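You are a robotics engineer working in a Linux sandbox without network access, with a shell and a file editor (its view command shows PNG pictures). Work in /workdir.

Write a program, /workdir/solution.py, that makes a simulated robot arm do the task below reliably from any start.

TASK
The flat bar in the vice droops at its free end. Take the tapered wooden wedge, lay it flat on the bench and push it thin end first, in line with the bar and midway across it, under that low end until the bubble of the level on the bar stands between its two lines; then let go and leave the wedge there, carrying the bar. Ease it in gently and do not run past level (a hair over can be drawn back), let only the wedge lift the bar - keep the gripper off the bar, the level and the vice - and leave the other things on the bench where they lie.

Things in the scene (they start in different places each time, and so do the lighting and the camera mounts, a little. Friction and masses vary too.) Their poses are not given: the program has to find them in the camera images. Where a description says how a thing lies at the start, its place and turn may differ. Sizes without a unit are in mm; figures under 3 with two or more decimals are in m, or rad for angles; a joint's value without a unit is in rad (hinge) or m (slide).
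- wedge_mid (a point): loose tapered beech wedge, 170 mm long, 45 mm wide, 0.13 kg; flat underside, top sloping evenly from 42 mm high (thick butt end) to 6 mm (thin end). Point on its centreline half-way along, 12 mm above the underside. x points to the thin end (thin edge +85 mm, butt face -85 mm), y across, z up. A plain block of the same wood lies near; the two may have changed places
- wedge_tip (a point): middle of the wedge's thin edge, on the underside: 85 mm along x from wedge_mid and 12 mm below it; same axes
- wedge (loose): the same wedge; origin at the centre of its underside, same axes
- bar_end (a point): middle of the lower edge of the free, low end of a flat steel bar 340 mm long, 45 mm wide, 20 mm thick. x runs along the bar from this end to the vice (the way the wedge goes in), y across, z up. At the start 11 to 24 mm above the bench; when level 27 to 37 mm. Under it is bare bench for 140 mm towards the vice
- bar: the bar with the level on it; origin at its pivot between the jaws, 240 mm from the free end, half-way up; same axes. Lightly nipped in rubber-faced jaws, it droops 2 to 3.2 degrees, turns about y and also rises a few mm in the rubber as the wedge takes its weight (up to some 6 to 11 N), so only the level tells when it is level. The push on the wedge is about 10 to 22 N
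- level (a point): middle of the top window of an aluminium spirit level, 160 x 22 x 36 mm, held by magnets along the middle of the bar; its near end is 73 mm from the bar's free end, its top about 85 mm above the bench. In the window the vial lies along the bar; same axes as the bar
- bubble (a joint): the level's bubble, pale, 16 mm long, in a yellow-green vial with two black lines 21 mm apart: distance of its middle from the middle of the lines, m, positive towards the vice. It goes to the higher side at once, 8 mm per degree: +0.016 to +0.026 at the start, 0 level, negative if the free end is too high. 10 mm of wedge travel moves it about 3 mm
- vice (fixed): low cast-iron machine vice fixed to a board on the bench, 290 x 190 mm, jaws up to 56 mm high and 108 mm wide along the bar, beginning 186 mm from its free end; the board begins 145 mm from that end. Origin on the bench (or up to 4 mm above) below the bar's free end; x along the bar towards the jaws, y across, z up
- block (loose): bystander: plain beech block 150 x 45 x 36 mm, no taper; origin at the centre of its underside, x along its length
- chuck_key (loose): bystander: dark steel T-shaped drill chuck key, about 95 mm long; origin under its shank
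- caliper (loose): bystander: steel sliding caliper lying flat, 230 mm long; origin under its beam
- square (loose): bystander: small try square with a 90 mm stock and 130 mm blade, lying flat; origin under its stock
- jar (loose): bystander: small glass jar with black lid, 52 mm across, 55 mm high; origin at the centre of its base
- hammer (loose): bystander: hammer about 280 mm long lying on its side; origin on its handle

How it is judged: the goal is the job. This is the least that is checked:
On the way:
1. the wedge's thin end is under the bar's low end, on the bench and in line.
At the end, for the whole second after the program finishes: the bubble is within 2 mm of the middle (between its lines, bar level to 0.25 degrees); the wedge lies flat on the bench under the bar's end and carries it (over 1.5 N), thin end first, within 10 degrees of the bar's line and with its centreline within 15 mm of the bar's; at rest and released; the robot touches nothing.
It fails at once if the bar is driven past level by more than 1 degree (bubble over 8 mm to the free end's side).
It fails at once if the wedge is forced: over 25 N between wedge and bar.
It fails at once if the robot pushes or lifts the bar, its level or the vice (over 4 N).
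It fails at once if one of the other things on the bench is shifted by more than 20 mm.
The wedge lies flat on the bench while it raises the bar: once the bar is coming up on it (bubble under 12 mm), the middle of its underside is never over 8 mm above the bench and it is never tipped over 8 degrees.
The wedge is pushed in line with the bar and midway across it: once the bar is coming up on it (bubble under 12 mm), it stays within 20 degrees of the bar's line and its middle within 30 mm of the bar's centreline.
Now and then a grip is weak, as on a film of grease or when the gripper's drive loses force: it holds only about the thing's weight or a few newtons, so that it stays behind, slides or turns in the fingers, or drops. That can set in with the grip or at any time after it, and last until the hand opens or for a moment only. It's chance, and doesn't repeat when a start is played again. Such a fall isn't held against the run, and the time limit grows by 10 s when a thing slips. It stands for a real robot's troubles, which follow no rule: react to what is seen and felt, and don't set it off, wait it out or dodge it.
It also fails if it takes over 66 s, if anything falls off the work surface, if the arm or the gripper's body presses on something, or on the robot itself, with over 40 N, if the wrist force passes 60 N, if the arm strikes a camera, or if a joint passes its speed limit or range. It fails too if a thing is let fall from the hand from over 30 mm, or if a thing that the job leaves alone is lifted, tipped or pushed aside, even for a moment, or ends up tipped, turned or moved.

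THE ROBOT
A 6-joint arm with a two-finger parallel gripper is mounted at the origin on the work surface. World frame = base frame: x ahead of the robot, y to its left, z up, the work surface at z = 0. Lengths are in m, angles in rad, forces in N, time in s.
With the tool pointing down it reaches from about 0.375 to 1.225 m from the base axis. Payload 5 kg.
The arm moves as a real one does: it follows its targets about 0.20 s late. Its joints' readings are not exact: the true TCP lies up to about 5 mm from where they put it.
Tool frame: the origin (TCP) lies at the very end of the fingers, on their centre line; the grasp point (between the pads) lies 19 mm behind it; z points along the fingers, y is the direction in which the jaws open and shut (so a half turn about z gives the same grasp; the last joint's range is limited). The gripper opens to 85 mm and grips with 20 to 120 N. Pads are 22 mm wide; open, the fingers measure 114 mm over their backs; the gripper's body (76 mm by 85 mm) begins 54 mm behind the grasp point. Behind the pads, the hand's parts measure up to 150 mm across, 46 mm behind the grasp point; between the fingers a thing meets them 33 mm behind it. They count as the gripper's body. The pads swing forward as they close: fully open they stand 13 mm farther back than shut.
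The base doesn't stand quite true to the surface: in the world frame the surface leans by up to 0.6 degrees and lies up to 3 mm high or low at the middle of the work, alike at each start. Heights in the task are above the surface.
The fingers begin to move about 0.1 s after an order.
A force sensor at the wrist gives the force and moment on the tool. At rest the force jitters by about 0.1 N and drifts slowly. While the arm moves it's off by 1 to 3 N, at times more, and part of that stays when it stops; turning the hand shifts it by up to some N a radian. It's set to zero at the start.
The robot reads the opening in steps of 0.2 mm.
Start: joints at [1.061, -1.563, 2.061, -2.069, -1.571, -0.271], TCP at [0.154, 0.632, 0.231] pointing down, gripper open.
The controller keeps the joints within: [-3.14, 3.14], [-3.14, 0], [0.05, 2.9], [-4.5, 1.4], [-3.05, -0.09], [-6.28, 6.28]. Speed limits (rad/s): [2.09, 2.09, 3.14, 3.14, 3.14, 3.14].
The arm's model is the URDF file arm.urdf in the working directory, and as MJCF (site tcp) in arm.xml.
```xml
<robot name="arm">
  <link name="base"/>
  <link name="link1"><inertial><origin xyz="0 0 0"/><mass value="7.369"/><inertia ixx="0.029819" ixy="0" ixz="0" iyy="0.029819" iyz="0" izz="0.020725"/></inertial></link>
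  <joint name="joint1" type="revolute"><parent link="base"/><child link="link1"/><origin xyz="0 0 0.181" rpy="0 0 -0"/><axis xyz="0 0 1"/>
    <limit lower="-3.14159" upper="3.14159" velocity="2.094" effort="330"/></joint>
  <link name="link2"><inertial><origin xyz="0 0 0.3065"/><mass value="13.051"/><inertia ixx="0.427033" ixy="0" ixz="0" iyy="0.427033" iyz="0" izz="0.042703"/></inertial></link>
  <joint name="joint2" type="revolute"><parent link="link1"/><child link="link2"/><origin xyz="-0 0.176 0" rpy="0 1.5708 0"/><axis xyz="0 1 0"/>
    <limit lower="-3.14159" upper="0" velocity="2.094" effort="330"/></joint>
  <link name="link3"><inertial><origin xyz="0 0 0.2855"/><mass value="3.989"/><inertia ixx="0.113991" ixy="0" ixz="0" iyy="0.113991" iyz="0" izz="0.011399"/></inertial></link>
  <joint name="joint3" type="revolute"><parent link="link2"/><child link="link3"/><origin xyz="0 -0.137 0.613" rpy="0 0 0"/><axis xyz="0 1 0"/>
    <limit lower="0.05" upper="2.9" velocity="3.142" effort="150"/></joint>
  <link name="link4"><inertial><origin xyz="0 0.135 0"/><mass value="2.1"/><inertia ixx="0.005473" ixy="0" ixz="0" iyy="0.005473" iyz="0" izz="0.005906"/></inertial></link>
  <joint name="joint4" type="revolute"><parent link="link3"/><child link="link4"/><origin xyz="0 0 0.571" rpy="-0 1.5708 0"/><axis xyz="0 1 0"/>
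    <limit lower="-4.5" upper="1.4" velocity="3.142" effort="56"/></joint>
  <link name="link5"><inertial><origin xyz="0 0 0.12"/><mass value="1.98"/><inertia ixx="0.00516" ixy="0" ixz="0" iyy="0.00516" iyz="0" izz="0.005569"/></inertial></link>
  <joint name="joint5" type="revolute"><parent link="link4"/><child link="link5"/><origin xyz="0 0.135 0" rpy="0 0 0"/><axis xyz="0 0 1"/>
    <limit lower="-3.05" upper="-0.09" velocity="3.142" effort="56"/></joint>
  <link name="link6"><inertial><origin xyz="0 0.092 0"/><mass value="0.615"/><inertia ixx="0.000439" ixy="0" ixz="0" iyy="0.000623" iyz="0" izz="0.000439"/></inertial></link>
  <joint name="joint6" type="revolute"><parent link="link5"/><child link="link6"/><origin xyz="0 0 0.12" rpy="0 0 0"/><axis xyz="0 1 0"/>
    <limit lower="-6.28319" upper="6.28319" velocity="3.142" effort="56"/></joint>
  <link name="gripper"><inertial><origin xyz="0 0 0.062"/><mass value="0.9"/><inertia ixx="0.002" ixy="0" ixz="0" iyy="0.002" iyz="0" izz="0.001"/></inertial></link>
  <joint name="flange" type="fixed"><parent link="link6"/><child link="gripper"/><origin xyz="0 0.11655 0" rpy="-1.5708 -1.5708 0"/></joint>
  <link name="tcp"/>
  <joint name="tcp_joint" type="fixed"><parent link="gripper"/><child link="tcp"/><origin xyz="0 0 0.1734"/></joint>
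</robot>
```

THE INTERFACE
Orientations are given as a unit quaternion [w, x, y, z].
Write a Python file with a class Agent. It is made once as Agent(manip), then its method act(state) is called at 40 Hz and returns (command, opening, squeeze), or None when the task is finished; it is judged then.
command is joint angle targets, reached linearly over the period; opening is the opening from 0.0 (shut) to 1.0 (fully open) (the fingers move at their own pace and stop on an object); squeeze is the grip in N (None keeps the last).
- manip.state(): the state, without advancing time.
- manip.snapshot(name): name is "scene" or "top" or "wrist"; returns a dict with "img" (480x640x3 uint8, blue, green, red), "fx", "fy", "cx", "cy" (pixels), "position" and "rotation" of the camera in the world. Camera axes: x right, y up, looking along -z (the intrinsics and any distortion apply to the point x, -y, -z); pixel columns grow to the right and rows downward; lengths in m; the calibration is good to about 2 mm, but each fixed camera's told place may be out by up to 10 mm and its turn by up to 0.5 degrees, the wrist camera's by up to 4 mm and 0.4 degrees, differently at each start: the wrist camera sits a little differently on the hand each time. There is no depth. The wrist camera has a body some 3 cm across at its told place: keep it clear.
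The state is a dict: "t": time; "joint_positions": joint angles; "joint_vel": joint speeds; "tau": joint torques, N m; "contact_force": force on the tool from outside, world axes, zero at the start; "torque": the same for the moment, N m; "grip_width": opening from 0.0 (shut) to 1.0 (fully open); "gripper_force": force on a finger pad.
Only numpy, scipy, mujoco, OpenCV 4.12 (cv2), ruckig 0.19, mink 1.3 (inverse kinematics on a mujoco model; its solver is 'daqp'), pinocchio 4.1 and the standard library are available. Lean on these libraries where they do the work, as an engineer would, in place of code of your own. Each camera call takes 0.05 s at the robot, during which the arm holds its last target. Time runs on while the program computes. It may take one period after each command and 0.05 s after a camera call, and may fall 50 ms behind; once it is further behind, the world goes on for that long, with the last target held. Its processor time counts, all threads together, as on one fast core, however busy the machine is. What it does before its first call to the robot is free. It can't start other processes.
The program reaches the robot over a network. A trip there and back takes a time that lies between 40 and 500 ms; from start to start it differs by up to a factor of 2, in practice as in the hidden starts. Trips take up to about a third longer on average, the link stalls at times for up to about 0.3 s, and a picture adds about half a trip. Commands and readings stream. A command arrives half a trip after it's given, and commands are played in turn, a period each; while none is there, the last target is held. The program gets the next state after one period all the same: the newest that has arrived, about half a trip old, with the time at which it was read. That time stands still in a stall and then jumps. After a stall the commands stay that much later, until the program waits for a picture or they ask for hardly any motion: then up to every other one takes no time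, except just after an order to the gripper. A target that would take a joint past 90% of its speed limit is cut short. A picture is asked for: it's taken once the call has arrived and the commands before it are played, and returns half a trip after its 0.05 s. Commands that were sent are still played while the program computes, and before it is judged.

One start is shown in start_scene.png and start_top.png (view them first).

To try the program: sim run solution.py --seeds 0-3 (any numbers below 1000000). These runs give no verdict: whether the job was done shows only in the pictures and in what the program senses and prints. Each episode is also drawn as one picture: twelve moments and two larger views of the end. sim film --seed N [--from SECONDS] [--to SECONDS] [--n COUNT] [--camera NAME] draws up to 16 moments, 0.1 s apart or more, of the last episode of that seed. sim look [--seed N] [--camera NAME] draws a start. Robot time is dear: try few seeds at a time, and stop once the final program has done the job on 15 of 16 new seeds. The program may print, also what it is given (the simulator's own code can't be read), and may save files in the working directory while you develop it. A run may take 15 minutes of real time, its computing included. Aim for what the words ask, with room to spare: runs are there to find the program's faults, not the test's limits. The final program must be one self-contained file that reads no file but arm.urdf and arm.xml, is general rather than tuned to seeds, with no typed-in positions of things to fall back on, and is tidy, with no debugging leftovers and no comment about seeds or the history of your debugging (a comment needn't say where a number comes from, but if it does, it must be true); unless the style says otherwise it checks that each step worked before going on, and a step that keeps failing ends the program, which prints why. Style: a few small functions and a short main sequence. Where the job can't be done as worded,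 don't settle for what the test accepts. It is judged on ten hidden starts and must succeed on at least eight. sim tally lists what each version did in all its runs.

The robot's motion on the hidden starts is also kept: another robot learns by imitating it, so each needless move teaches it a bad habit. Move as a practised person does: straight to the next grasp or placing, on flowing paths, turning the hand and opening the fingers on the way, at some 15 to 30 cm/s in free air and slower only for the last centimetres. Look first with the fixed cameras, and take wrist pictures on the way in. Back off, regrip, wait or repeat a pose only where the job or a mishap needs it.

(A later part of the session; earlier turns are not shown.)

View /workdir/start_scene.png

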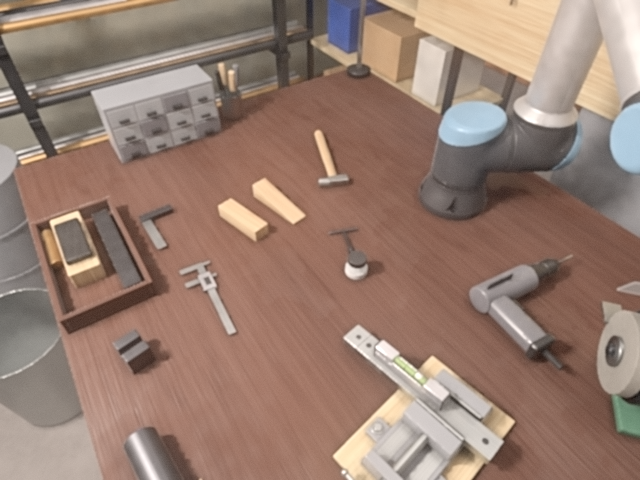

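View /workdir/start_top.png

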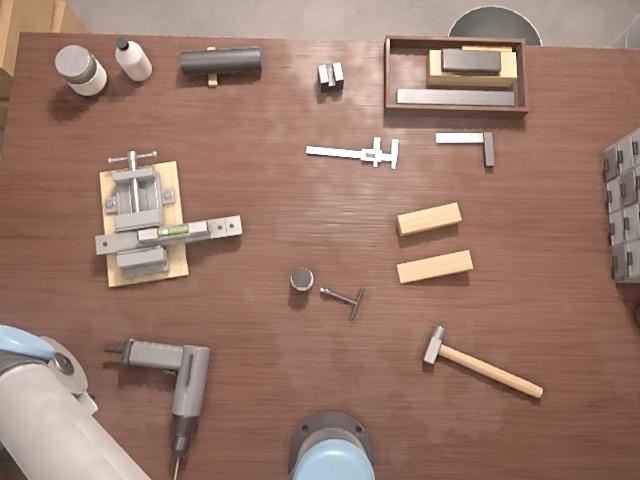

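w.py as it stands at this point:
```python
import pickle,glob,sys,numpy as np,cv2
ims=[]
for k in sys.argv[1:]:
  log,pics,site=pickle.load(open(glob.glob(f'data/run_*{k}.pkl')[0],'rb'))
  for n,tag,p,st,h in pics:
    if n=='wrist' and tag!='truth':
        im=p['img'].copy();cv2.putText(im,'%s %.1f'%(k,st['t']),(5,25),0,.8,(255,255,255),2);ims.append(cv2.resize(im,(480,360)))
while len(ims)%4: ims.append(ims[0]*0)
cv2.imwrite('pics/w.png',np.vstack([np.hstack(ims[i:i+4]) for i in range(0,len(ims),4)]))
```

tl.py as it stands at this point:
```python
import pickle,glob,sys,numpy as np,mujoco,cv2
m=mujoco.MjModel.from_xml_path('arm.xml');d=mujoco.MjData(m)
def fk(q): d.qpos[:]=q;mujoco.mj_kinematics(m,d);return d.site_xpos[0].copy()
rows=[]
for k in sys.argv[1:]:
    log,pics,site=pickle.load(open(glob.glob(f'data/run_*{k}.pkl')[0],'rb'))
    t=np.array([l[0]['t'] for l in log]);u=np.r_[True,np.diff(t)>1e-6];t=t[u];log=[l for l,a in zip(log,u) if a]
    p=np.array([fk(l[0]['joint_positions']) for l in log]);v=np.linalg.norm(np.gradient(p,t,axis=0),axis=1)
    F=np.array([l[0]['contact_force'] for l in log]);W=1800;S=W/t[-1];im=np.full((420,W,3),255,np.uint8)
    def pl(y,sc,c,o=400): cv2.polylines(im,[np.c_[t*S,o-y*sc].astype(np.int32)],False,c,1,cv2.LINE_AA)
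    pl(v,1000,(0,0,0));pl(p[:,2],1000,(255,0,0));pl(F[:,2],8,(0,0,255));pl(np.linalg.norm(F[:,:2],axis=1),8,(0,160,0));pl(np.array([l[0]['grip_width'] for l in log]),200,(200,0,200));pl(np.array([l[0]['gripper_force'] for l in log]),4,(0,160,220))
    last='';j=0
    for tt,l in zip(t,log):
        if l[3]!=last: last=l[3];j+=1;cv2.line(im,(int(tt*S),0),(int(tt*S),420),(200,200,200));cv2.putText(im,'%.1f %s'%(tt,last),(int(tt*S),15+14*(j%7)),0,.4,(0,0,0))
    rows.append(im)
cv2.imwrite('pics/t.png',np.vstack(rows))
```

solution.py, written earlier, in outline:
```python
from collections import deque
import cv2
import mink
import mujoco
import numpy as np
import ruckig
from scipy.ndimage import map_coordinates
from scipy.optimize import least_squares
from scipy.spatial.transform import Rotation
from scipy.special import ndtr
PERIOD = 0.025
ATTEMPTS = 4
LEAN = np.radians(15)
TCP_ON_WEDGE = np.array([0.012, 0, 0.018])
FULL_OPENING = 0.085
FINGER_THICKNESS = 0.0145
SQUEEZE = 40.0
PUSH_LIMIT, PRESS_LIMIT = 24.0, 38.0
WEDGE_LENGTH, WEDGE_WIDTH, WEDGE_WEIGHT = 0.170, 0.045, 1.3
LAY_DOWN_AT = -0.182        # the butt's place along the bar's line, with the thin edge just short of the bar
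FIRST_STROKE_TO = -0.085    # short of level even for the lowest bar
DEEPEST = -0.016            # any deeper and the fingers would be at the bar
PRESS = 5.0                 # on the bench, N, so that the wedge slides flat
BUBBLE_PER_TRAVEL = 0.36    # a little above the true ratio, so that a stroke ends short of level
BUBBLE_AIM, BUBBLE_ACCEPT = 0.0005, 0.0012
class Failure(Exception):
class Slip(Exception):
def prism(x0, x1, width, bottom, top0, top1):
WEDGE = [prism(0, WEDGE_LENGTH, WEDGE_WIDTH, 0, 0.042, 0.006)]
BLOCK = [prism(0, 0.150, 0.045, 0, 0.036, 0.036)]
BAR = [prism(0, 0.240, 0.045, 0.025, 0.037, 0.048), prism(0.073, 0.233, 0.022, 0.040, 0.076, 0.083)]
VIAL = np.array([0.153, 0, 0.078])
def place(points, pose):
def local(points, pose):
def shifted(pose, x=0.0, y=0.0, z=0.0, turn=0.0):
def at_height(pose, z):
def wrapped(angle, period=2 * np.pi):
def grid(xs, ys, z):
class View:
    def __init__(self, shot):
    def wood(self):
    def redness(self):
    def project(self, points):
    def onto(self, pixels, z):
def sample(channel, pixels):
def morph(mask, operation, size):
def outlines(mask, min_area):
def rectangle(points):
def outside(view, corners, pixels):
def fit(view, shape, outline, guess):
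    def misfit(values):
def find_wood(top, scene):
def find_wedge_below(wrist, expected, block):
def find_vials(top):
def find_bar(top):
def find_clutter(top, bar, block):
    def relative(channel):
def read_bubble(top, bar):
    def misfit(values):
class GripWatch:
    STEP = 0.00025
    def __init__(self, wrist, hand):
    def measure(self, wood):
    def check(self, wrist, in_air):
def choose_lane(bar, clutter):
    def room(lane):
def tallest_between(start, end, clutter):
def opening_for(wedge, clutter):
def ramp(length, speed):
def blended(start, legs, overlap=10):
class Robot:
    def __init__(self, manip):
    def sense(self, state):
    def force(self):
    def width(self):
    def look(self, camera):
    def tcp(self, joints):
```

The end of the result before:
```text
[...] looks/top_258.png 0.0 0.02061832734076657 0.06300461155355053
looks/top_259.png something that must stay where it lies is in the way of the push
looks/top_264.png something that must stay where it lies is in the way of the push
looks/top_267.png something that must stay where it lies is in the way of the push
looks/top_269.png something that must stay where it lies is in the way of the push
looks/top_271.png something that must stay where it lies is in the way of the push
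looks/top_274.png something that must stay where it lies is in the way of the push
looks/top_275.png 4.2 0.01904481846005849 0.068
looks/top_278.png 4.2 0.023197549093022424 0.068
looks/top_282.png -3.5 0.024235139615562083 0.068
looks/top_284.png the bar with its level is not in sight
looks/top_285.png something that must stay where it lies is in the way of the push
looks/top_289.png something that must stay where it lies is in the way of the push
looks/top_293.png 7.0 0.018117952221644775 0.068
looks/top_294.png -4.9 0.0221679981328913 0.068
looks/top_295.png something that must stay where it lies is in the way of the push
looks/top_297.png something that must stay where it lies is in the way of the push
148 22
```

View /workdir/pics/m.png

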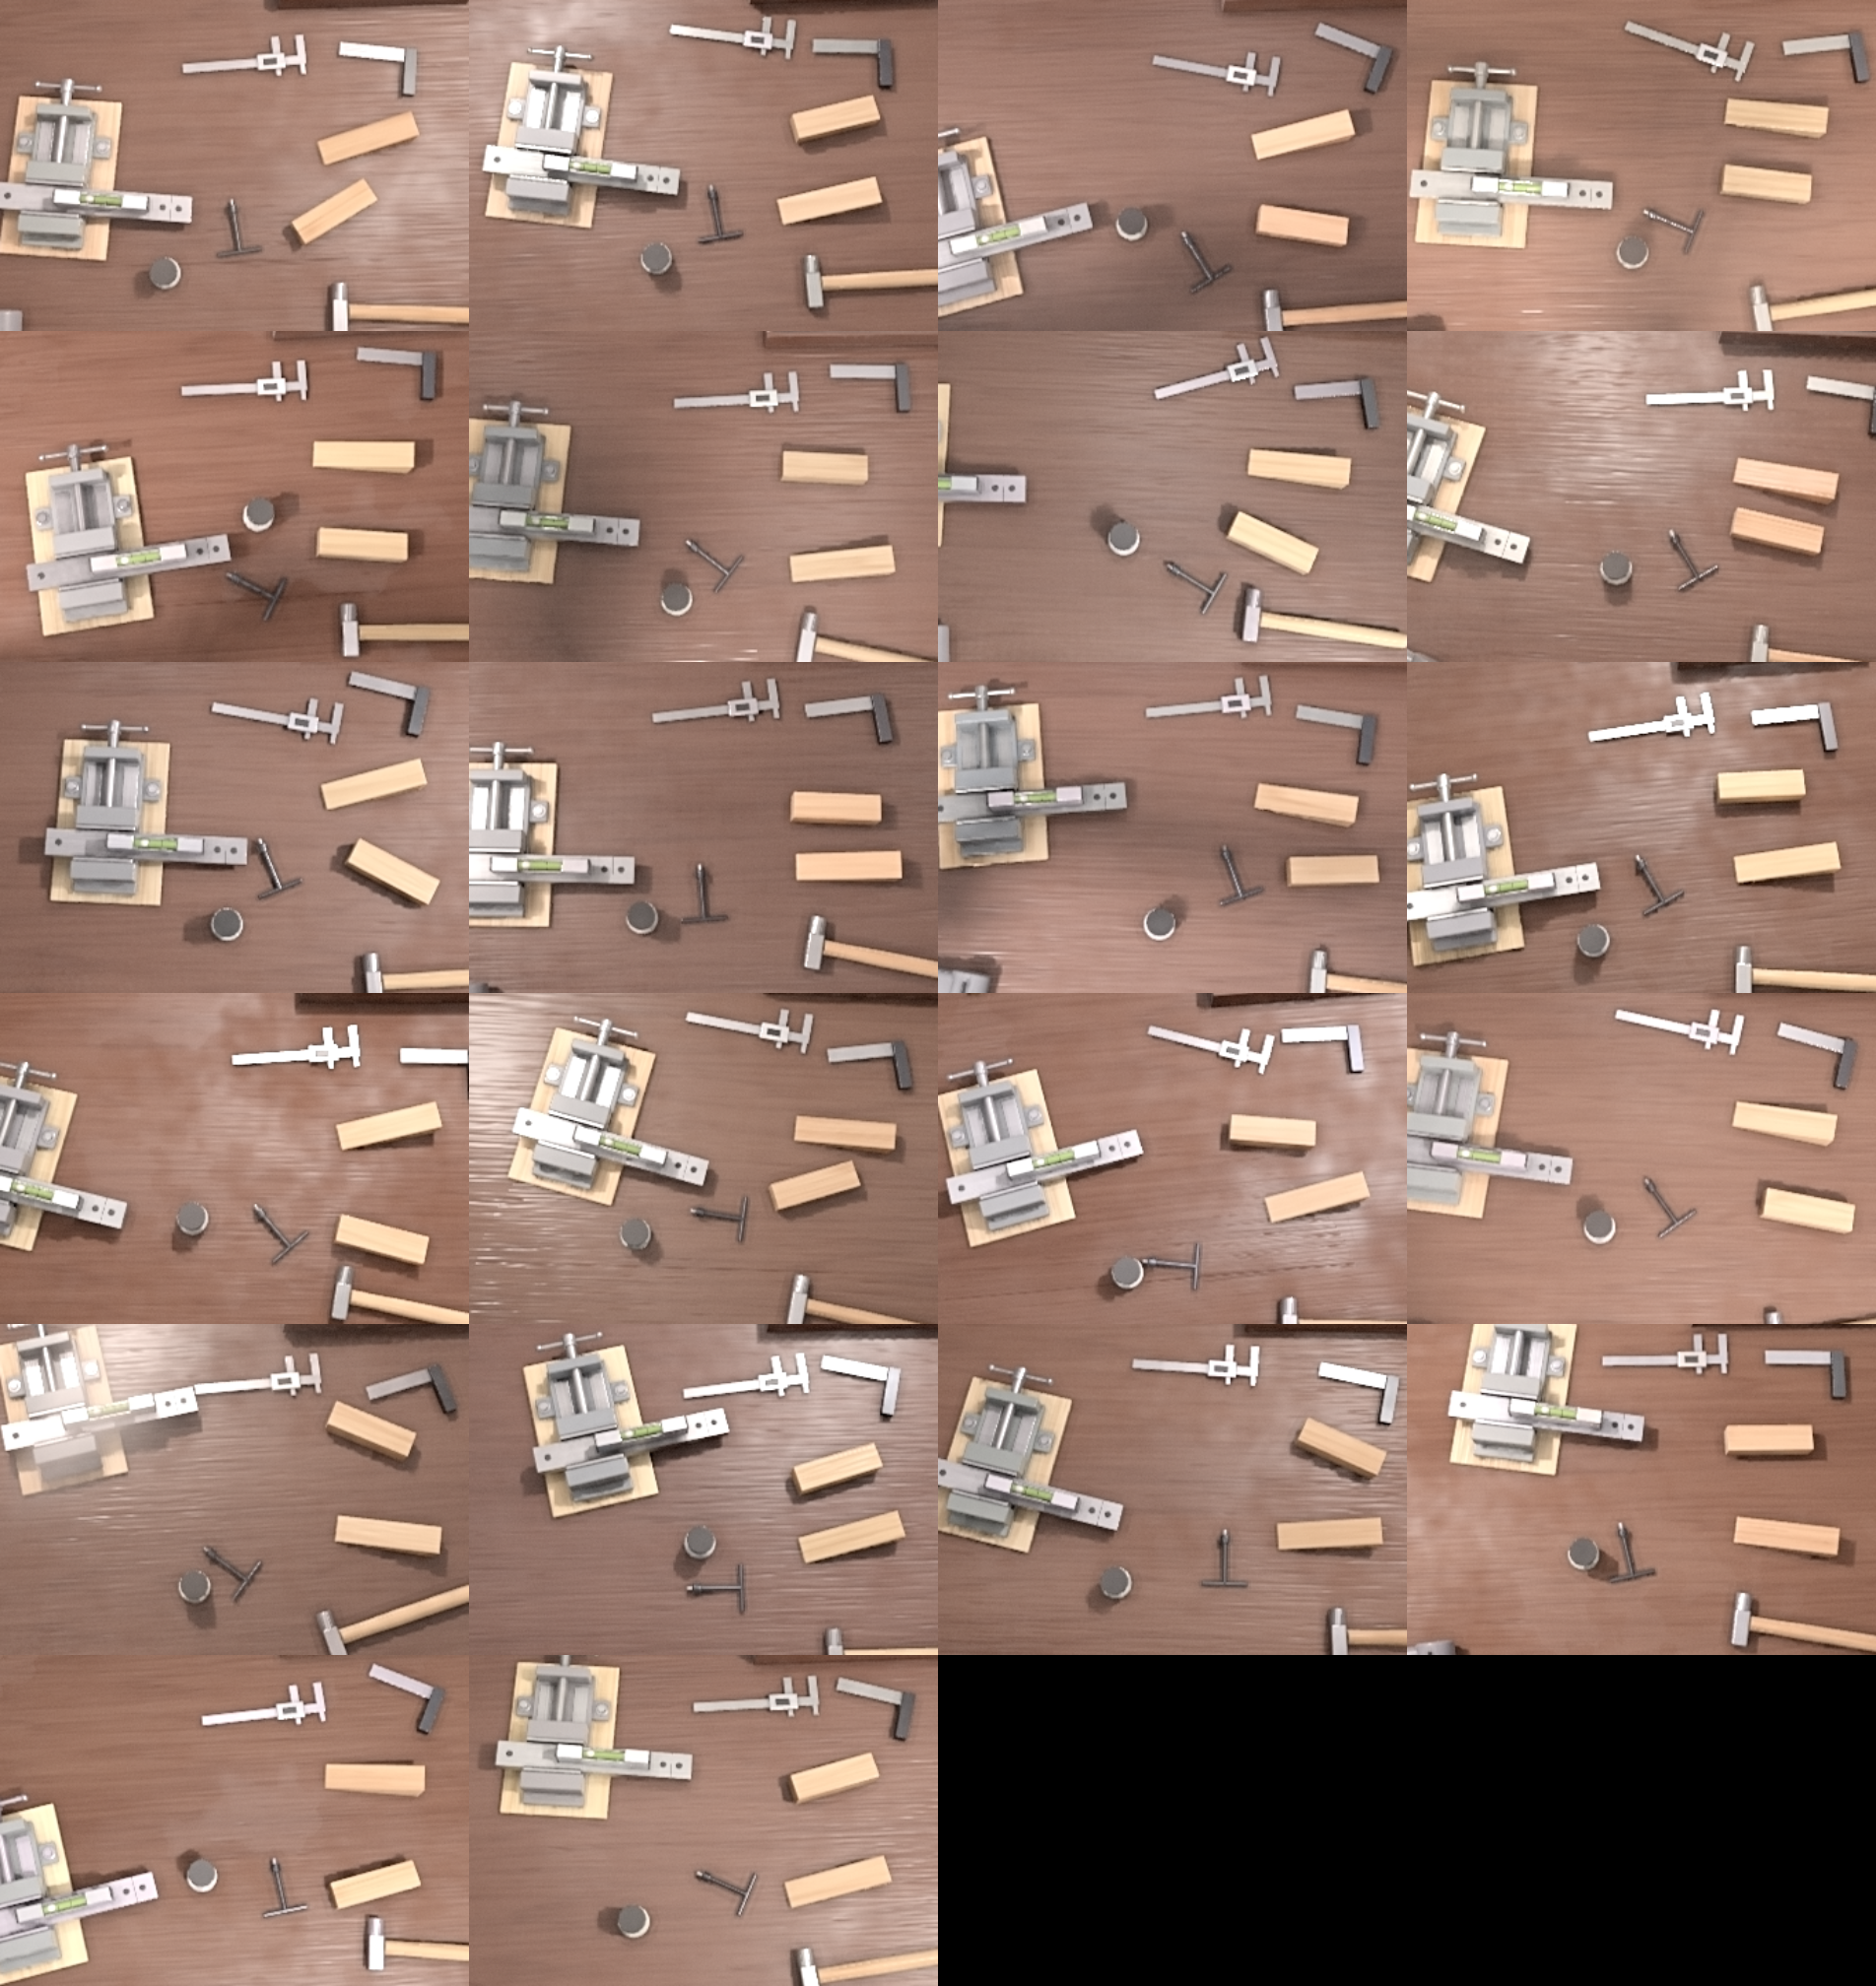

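```bash
cd /workdir; cat > t9.py <<'E'
from solution import *
import solution as S,pickle
c=pickle.load(open('data/cap_11.pkl','rb'))
for n in(208,246):
    top=View(dict(c['top'],img=cv2.imread(f'looks/top_{n}.png')))
    for o in outlines(top.wood(),600):
        p=top.onto(o,.02);m,l,w=rectangle(p);fl=cv2.contourArea(p[:, :2].astype(np.float32))/(l*w)
        if .135<l<.21 and .035<w<.07: print(n,o.mean(0).round(),round(l,3),round(w,3),round(fl,2))
_f=S.fit
def f(*a):
    r=_f(*a);print('fit',len(a[2]),np.median(r[1]));return r
S.fit=f
for n in (274,284):
  top=View(dict(c['top'],img=cv2.imread(f'looks/top_{n}.png')));print(n,[top.project(v[:3]) for v in find_vials(top)])
  try: find_bar(top)
  except Failure as e: print(e)
E
python t9.py; python w.py 442482; python tl.py 442482 509452
```

View /workdir/pics/w.png

View /workdir/pics/t.png

```text
208 [412. 263.] 0.156 0.053 0.92
208 [432. 209.] 0.184 0.059 0.86
208 [33.  5.] 0.184 0.035 0.78
246 [456. 261.] 0.16 0.052 0.91
246 [437. 212.] 0.182 0.056 0.87
246 [174. 172.] 0.162 0.051 0.47
246 [237. 170.] 0.162 0.054 0.55
246 [116.  17.] 0.155 0.038 0.79
274 [array([256.57568825, 180.08972117])]
fit 168 1.1732798966970392
284 []
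the bar with its level is not in sight
```

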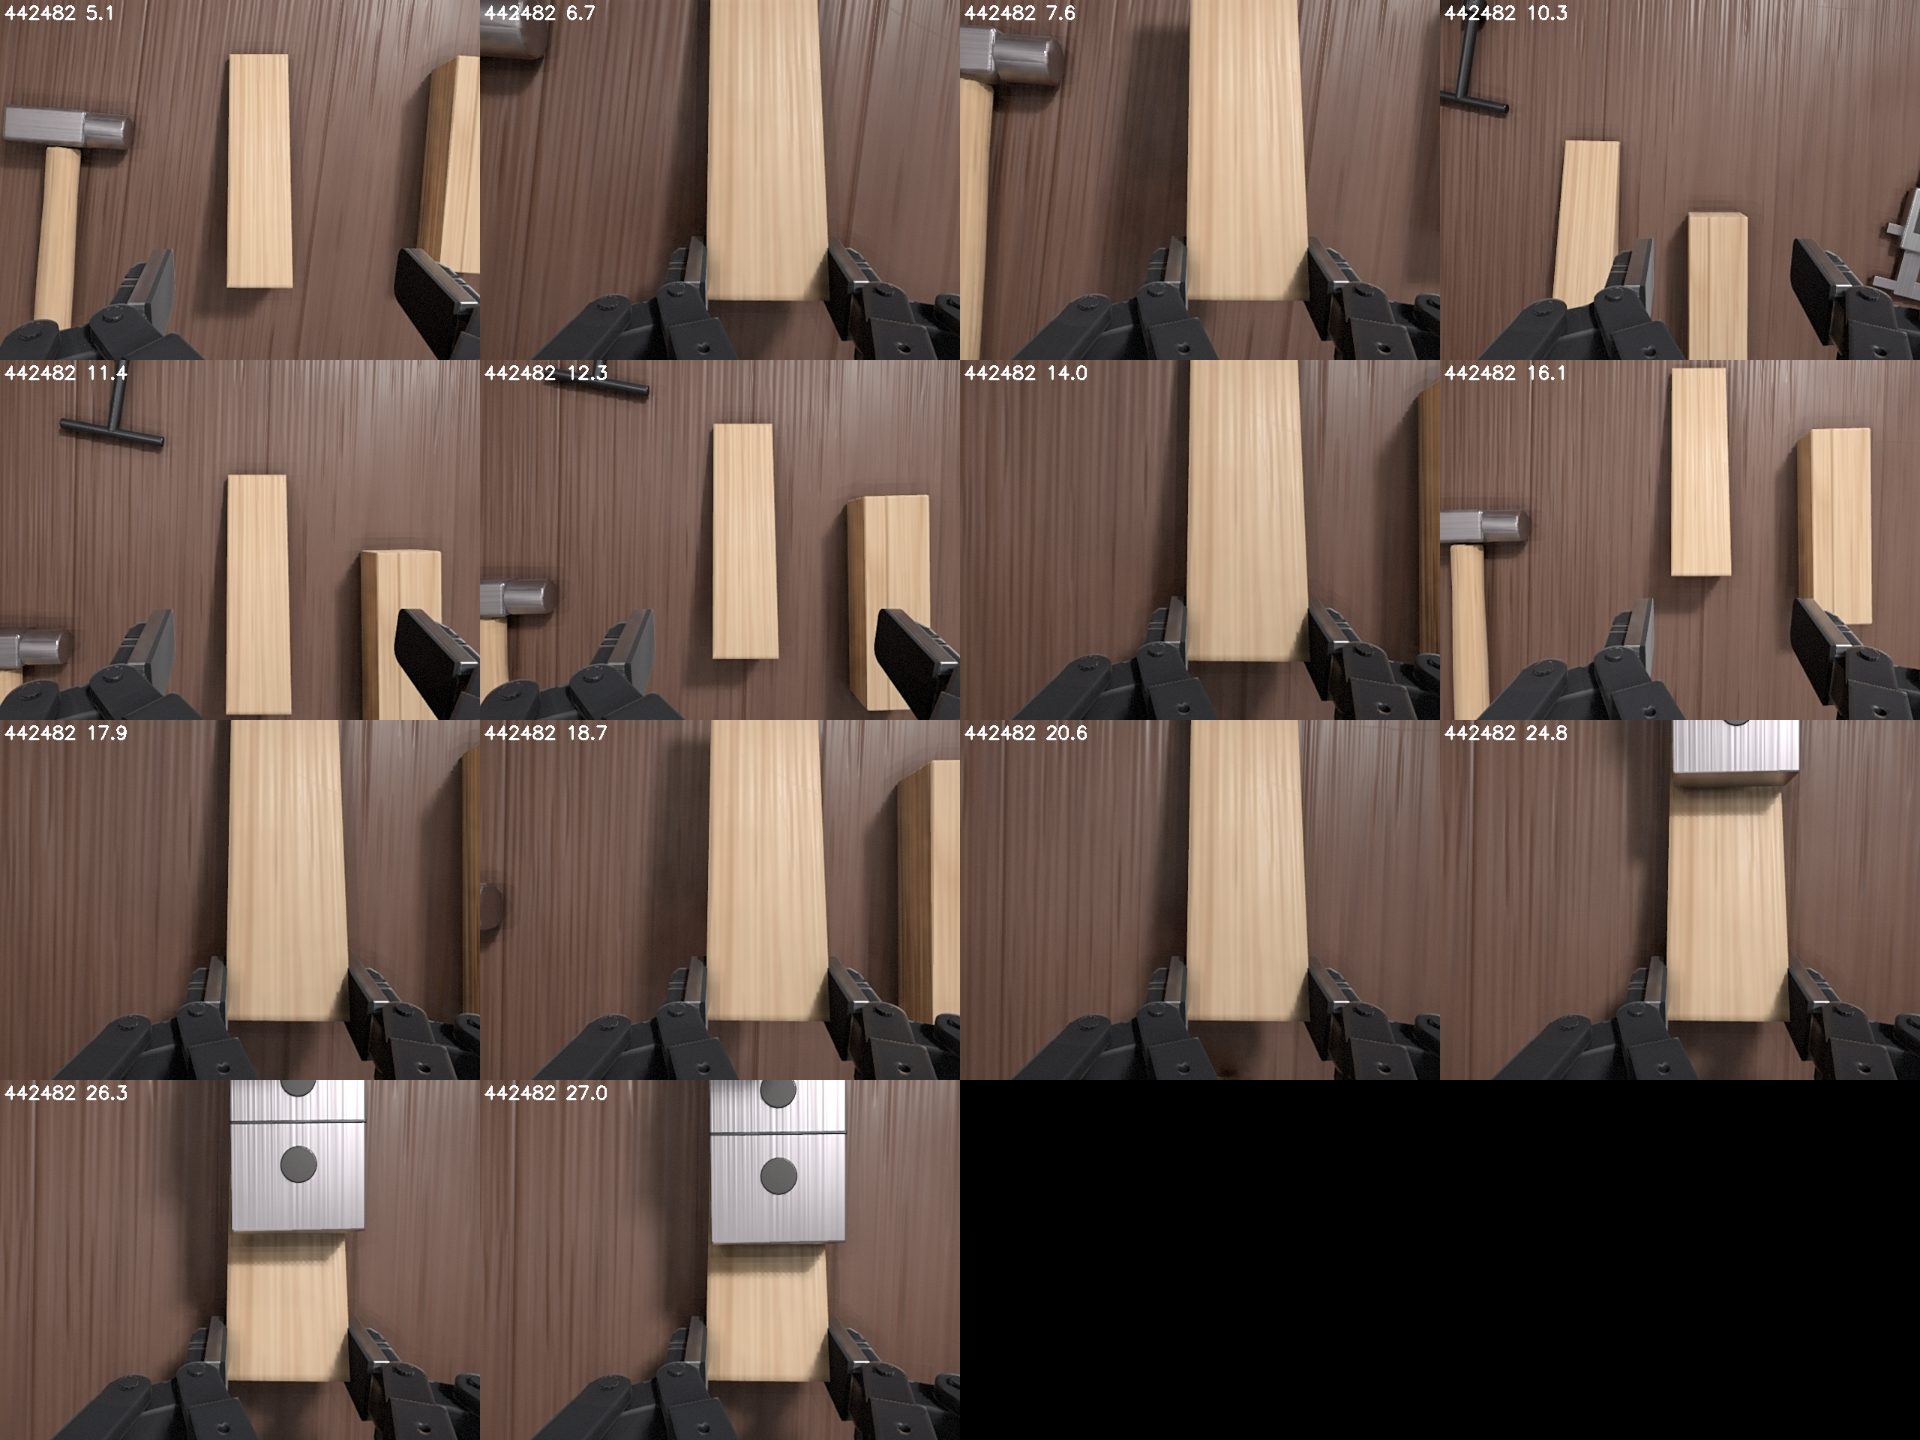

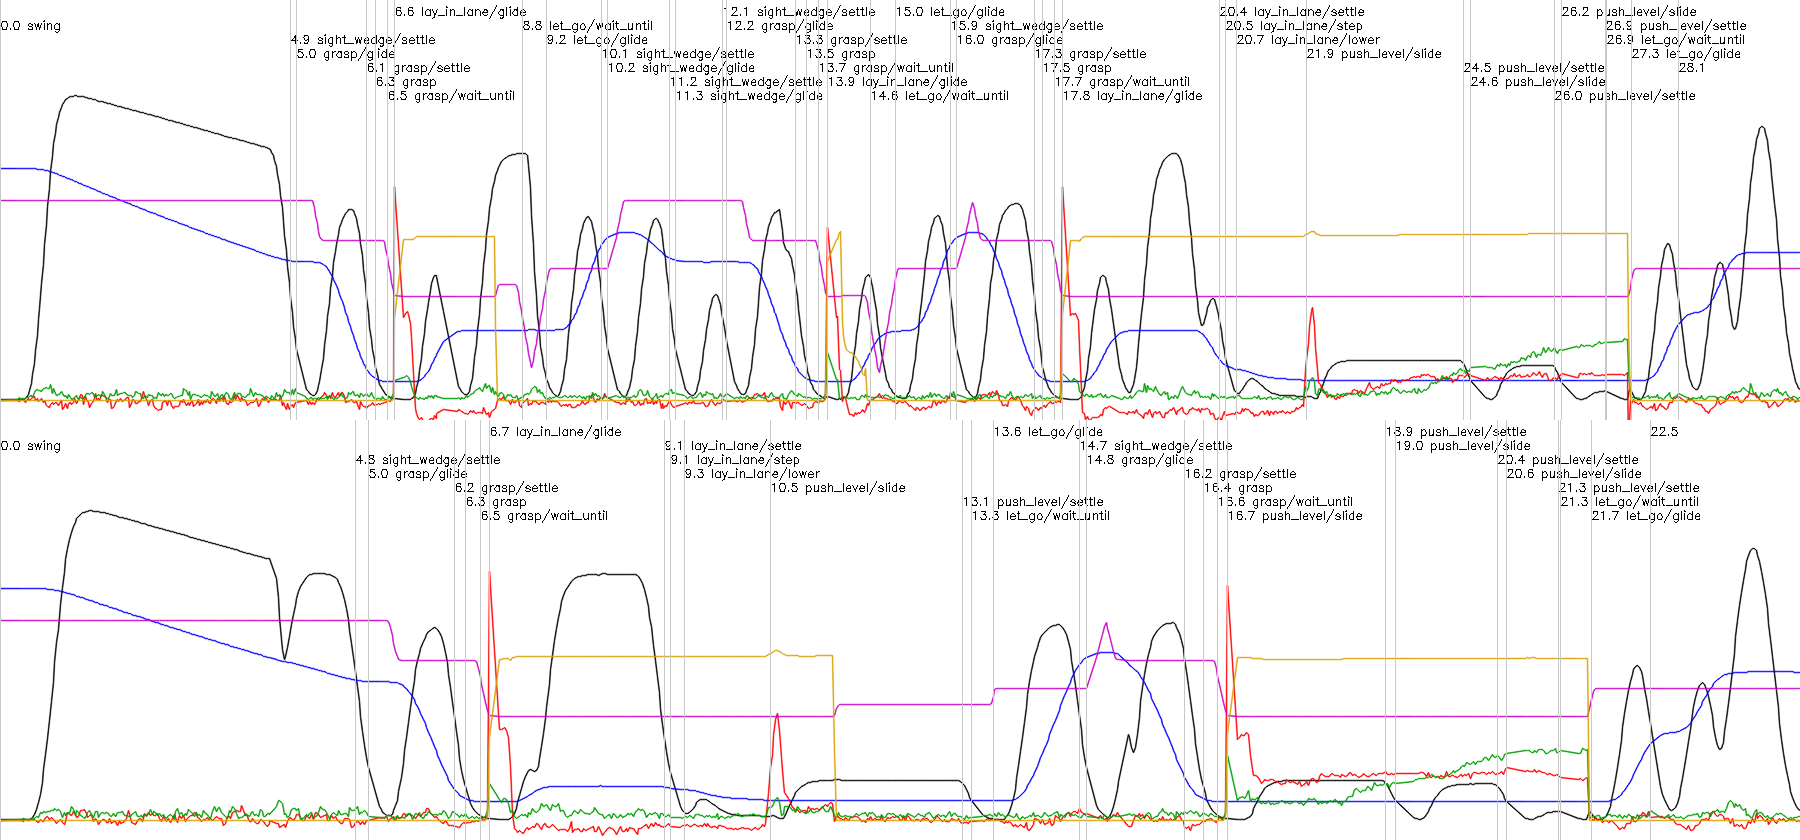

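```bash
cd /workdir; cat > t9.py <<'E'
from solution import *
import pickle
c=pickle.load(open('data/cap_11.pkl','rb'));im=cv2.imread('looks/top_284.png');top=View(dict(c['top'],img=im))
g=morph((top.yellow > np.median(top.yellow) + 10) & (top.green > top.red - 8), cv2.MORPH_CLOSE, 7)
print([(o.mean(0).round(),np.round(rectangle(top.onto(o,.078))[1:],3)) for o in outlines(g,30)])
m=im.copy();m[g]=(255,0,0)
cv2.imwrite('pics/m.png',cv2.resize(np.hstack([im[130:330,100:380],m[130:330,100:380]]),None,fx=3,fy=3))
E
python t9.py
```

View /workdir/pics/m.png

```text
[(array([ 12., 451.]), array([0.018, 0.014])), (array([294., 185.]), array([0.059, 0.058]))]
```

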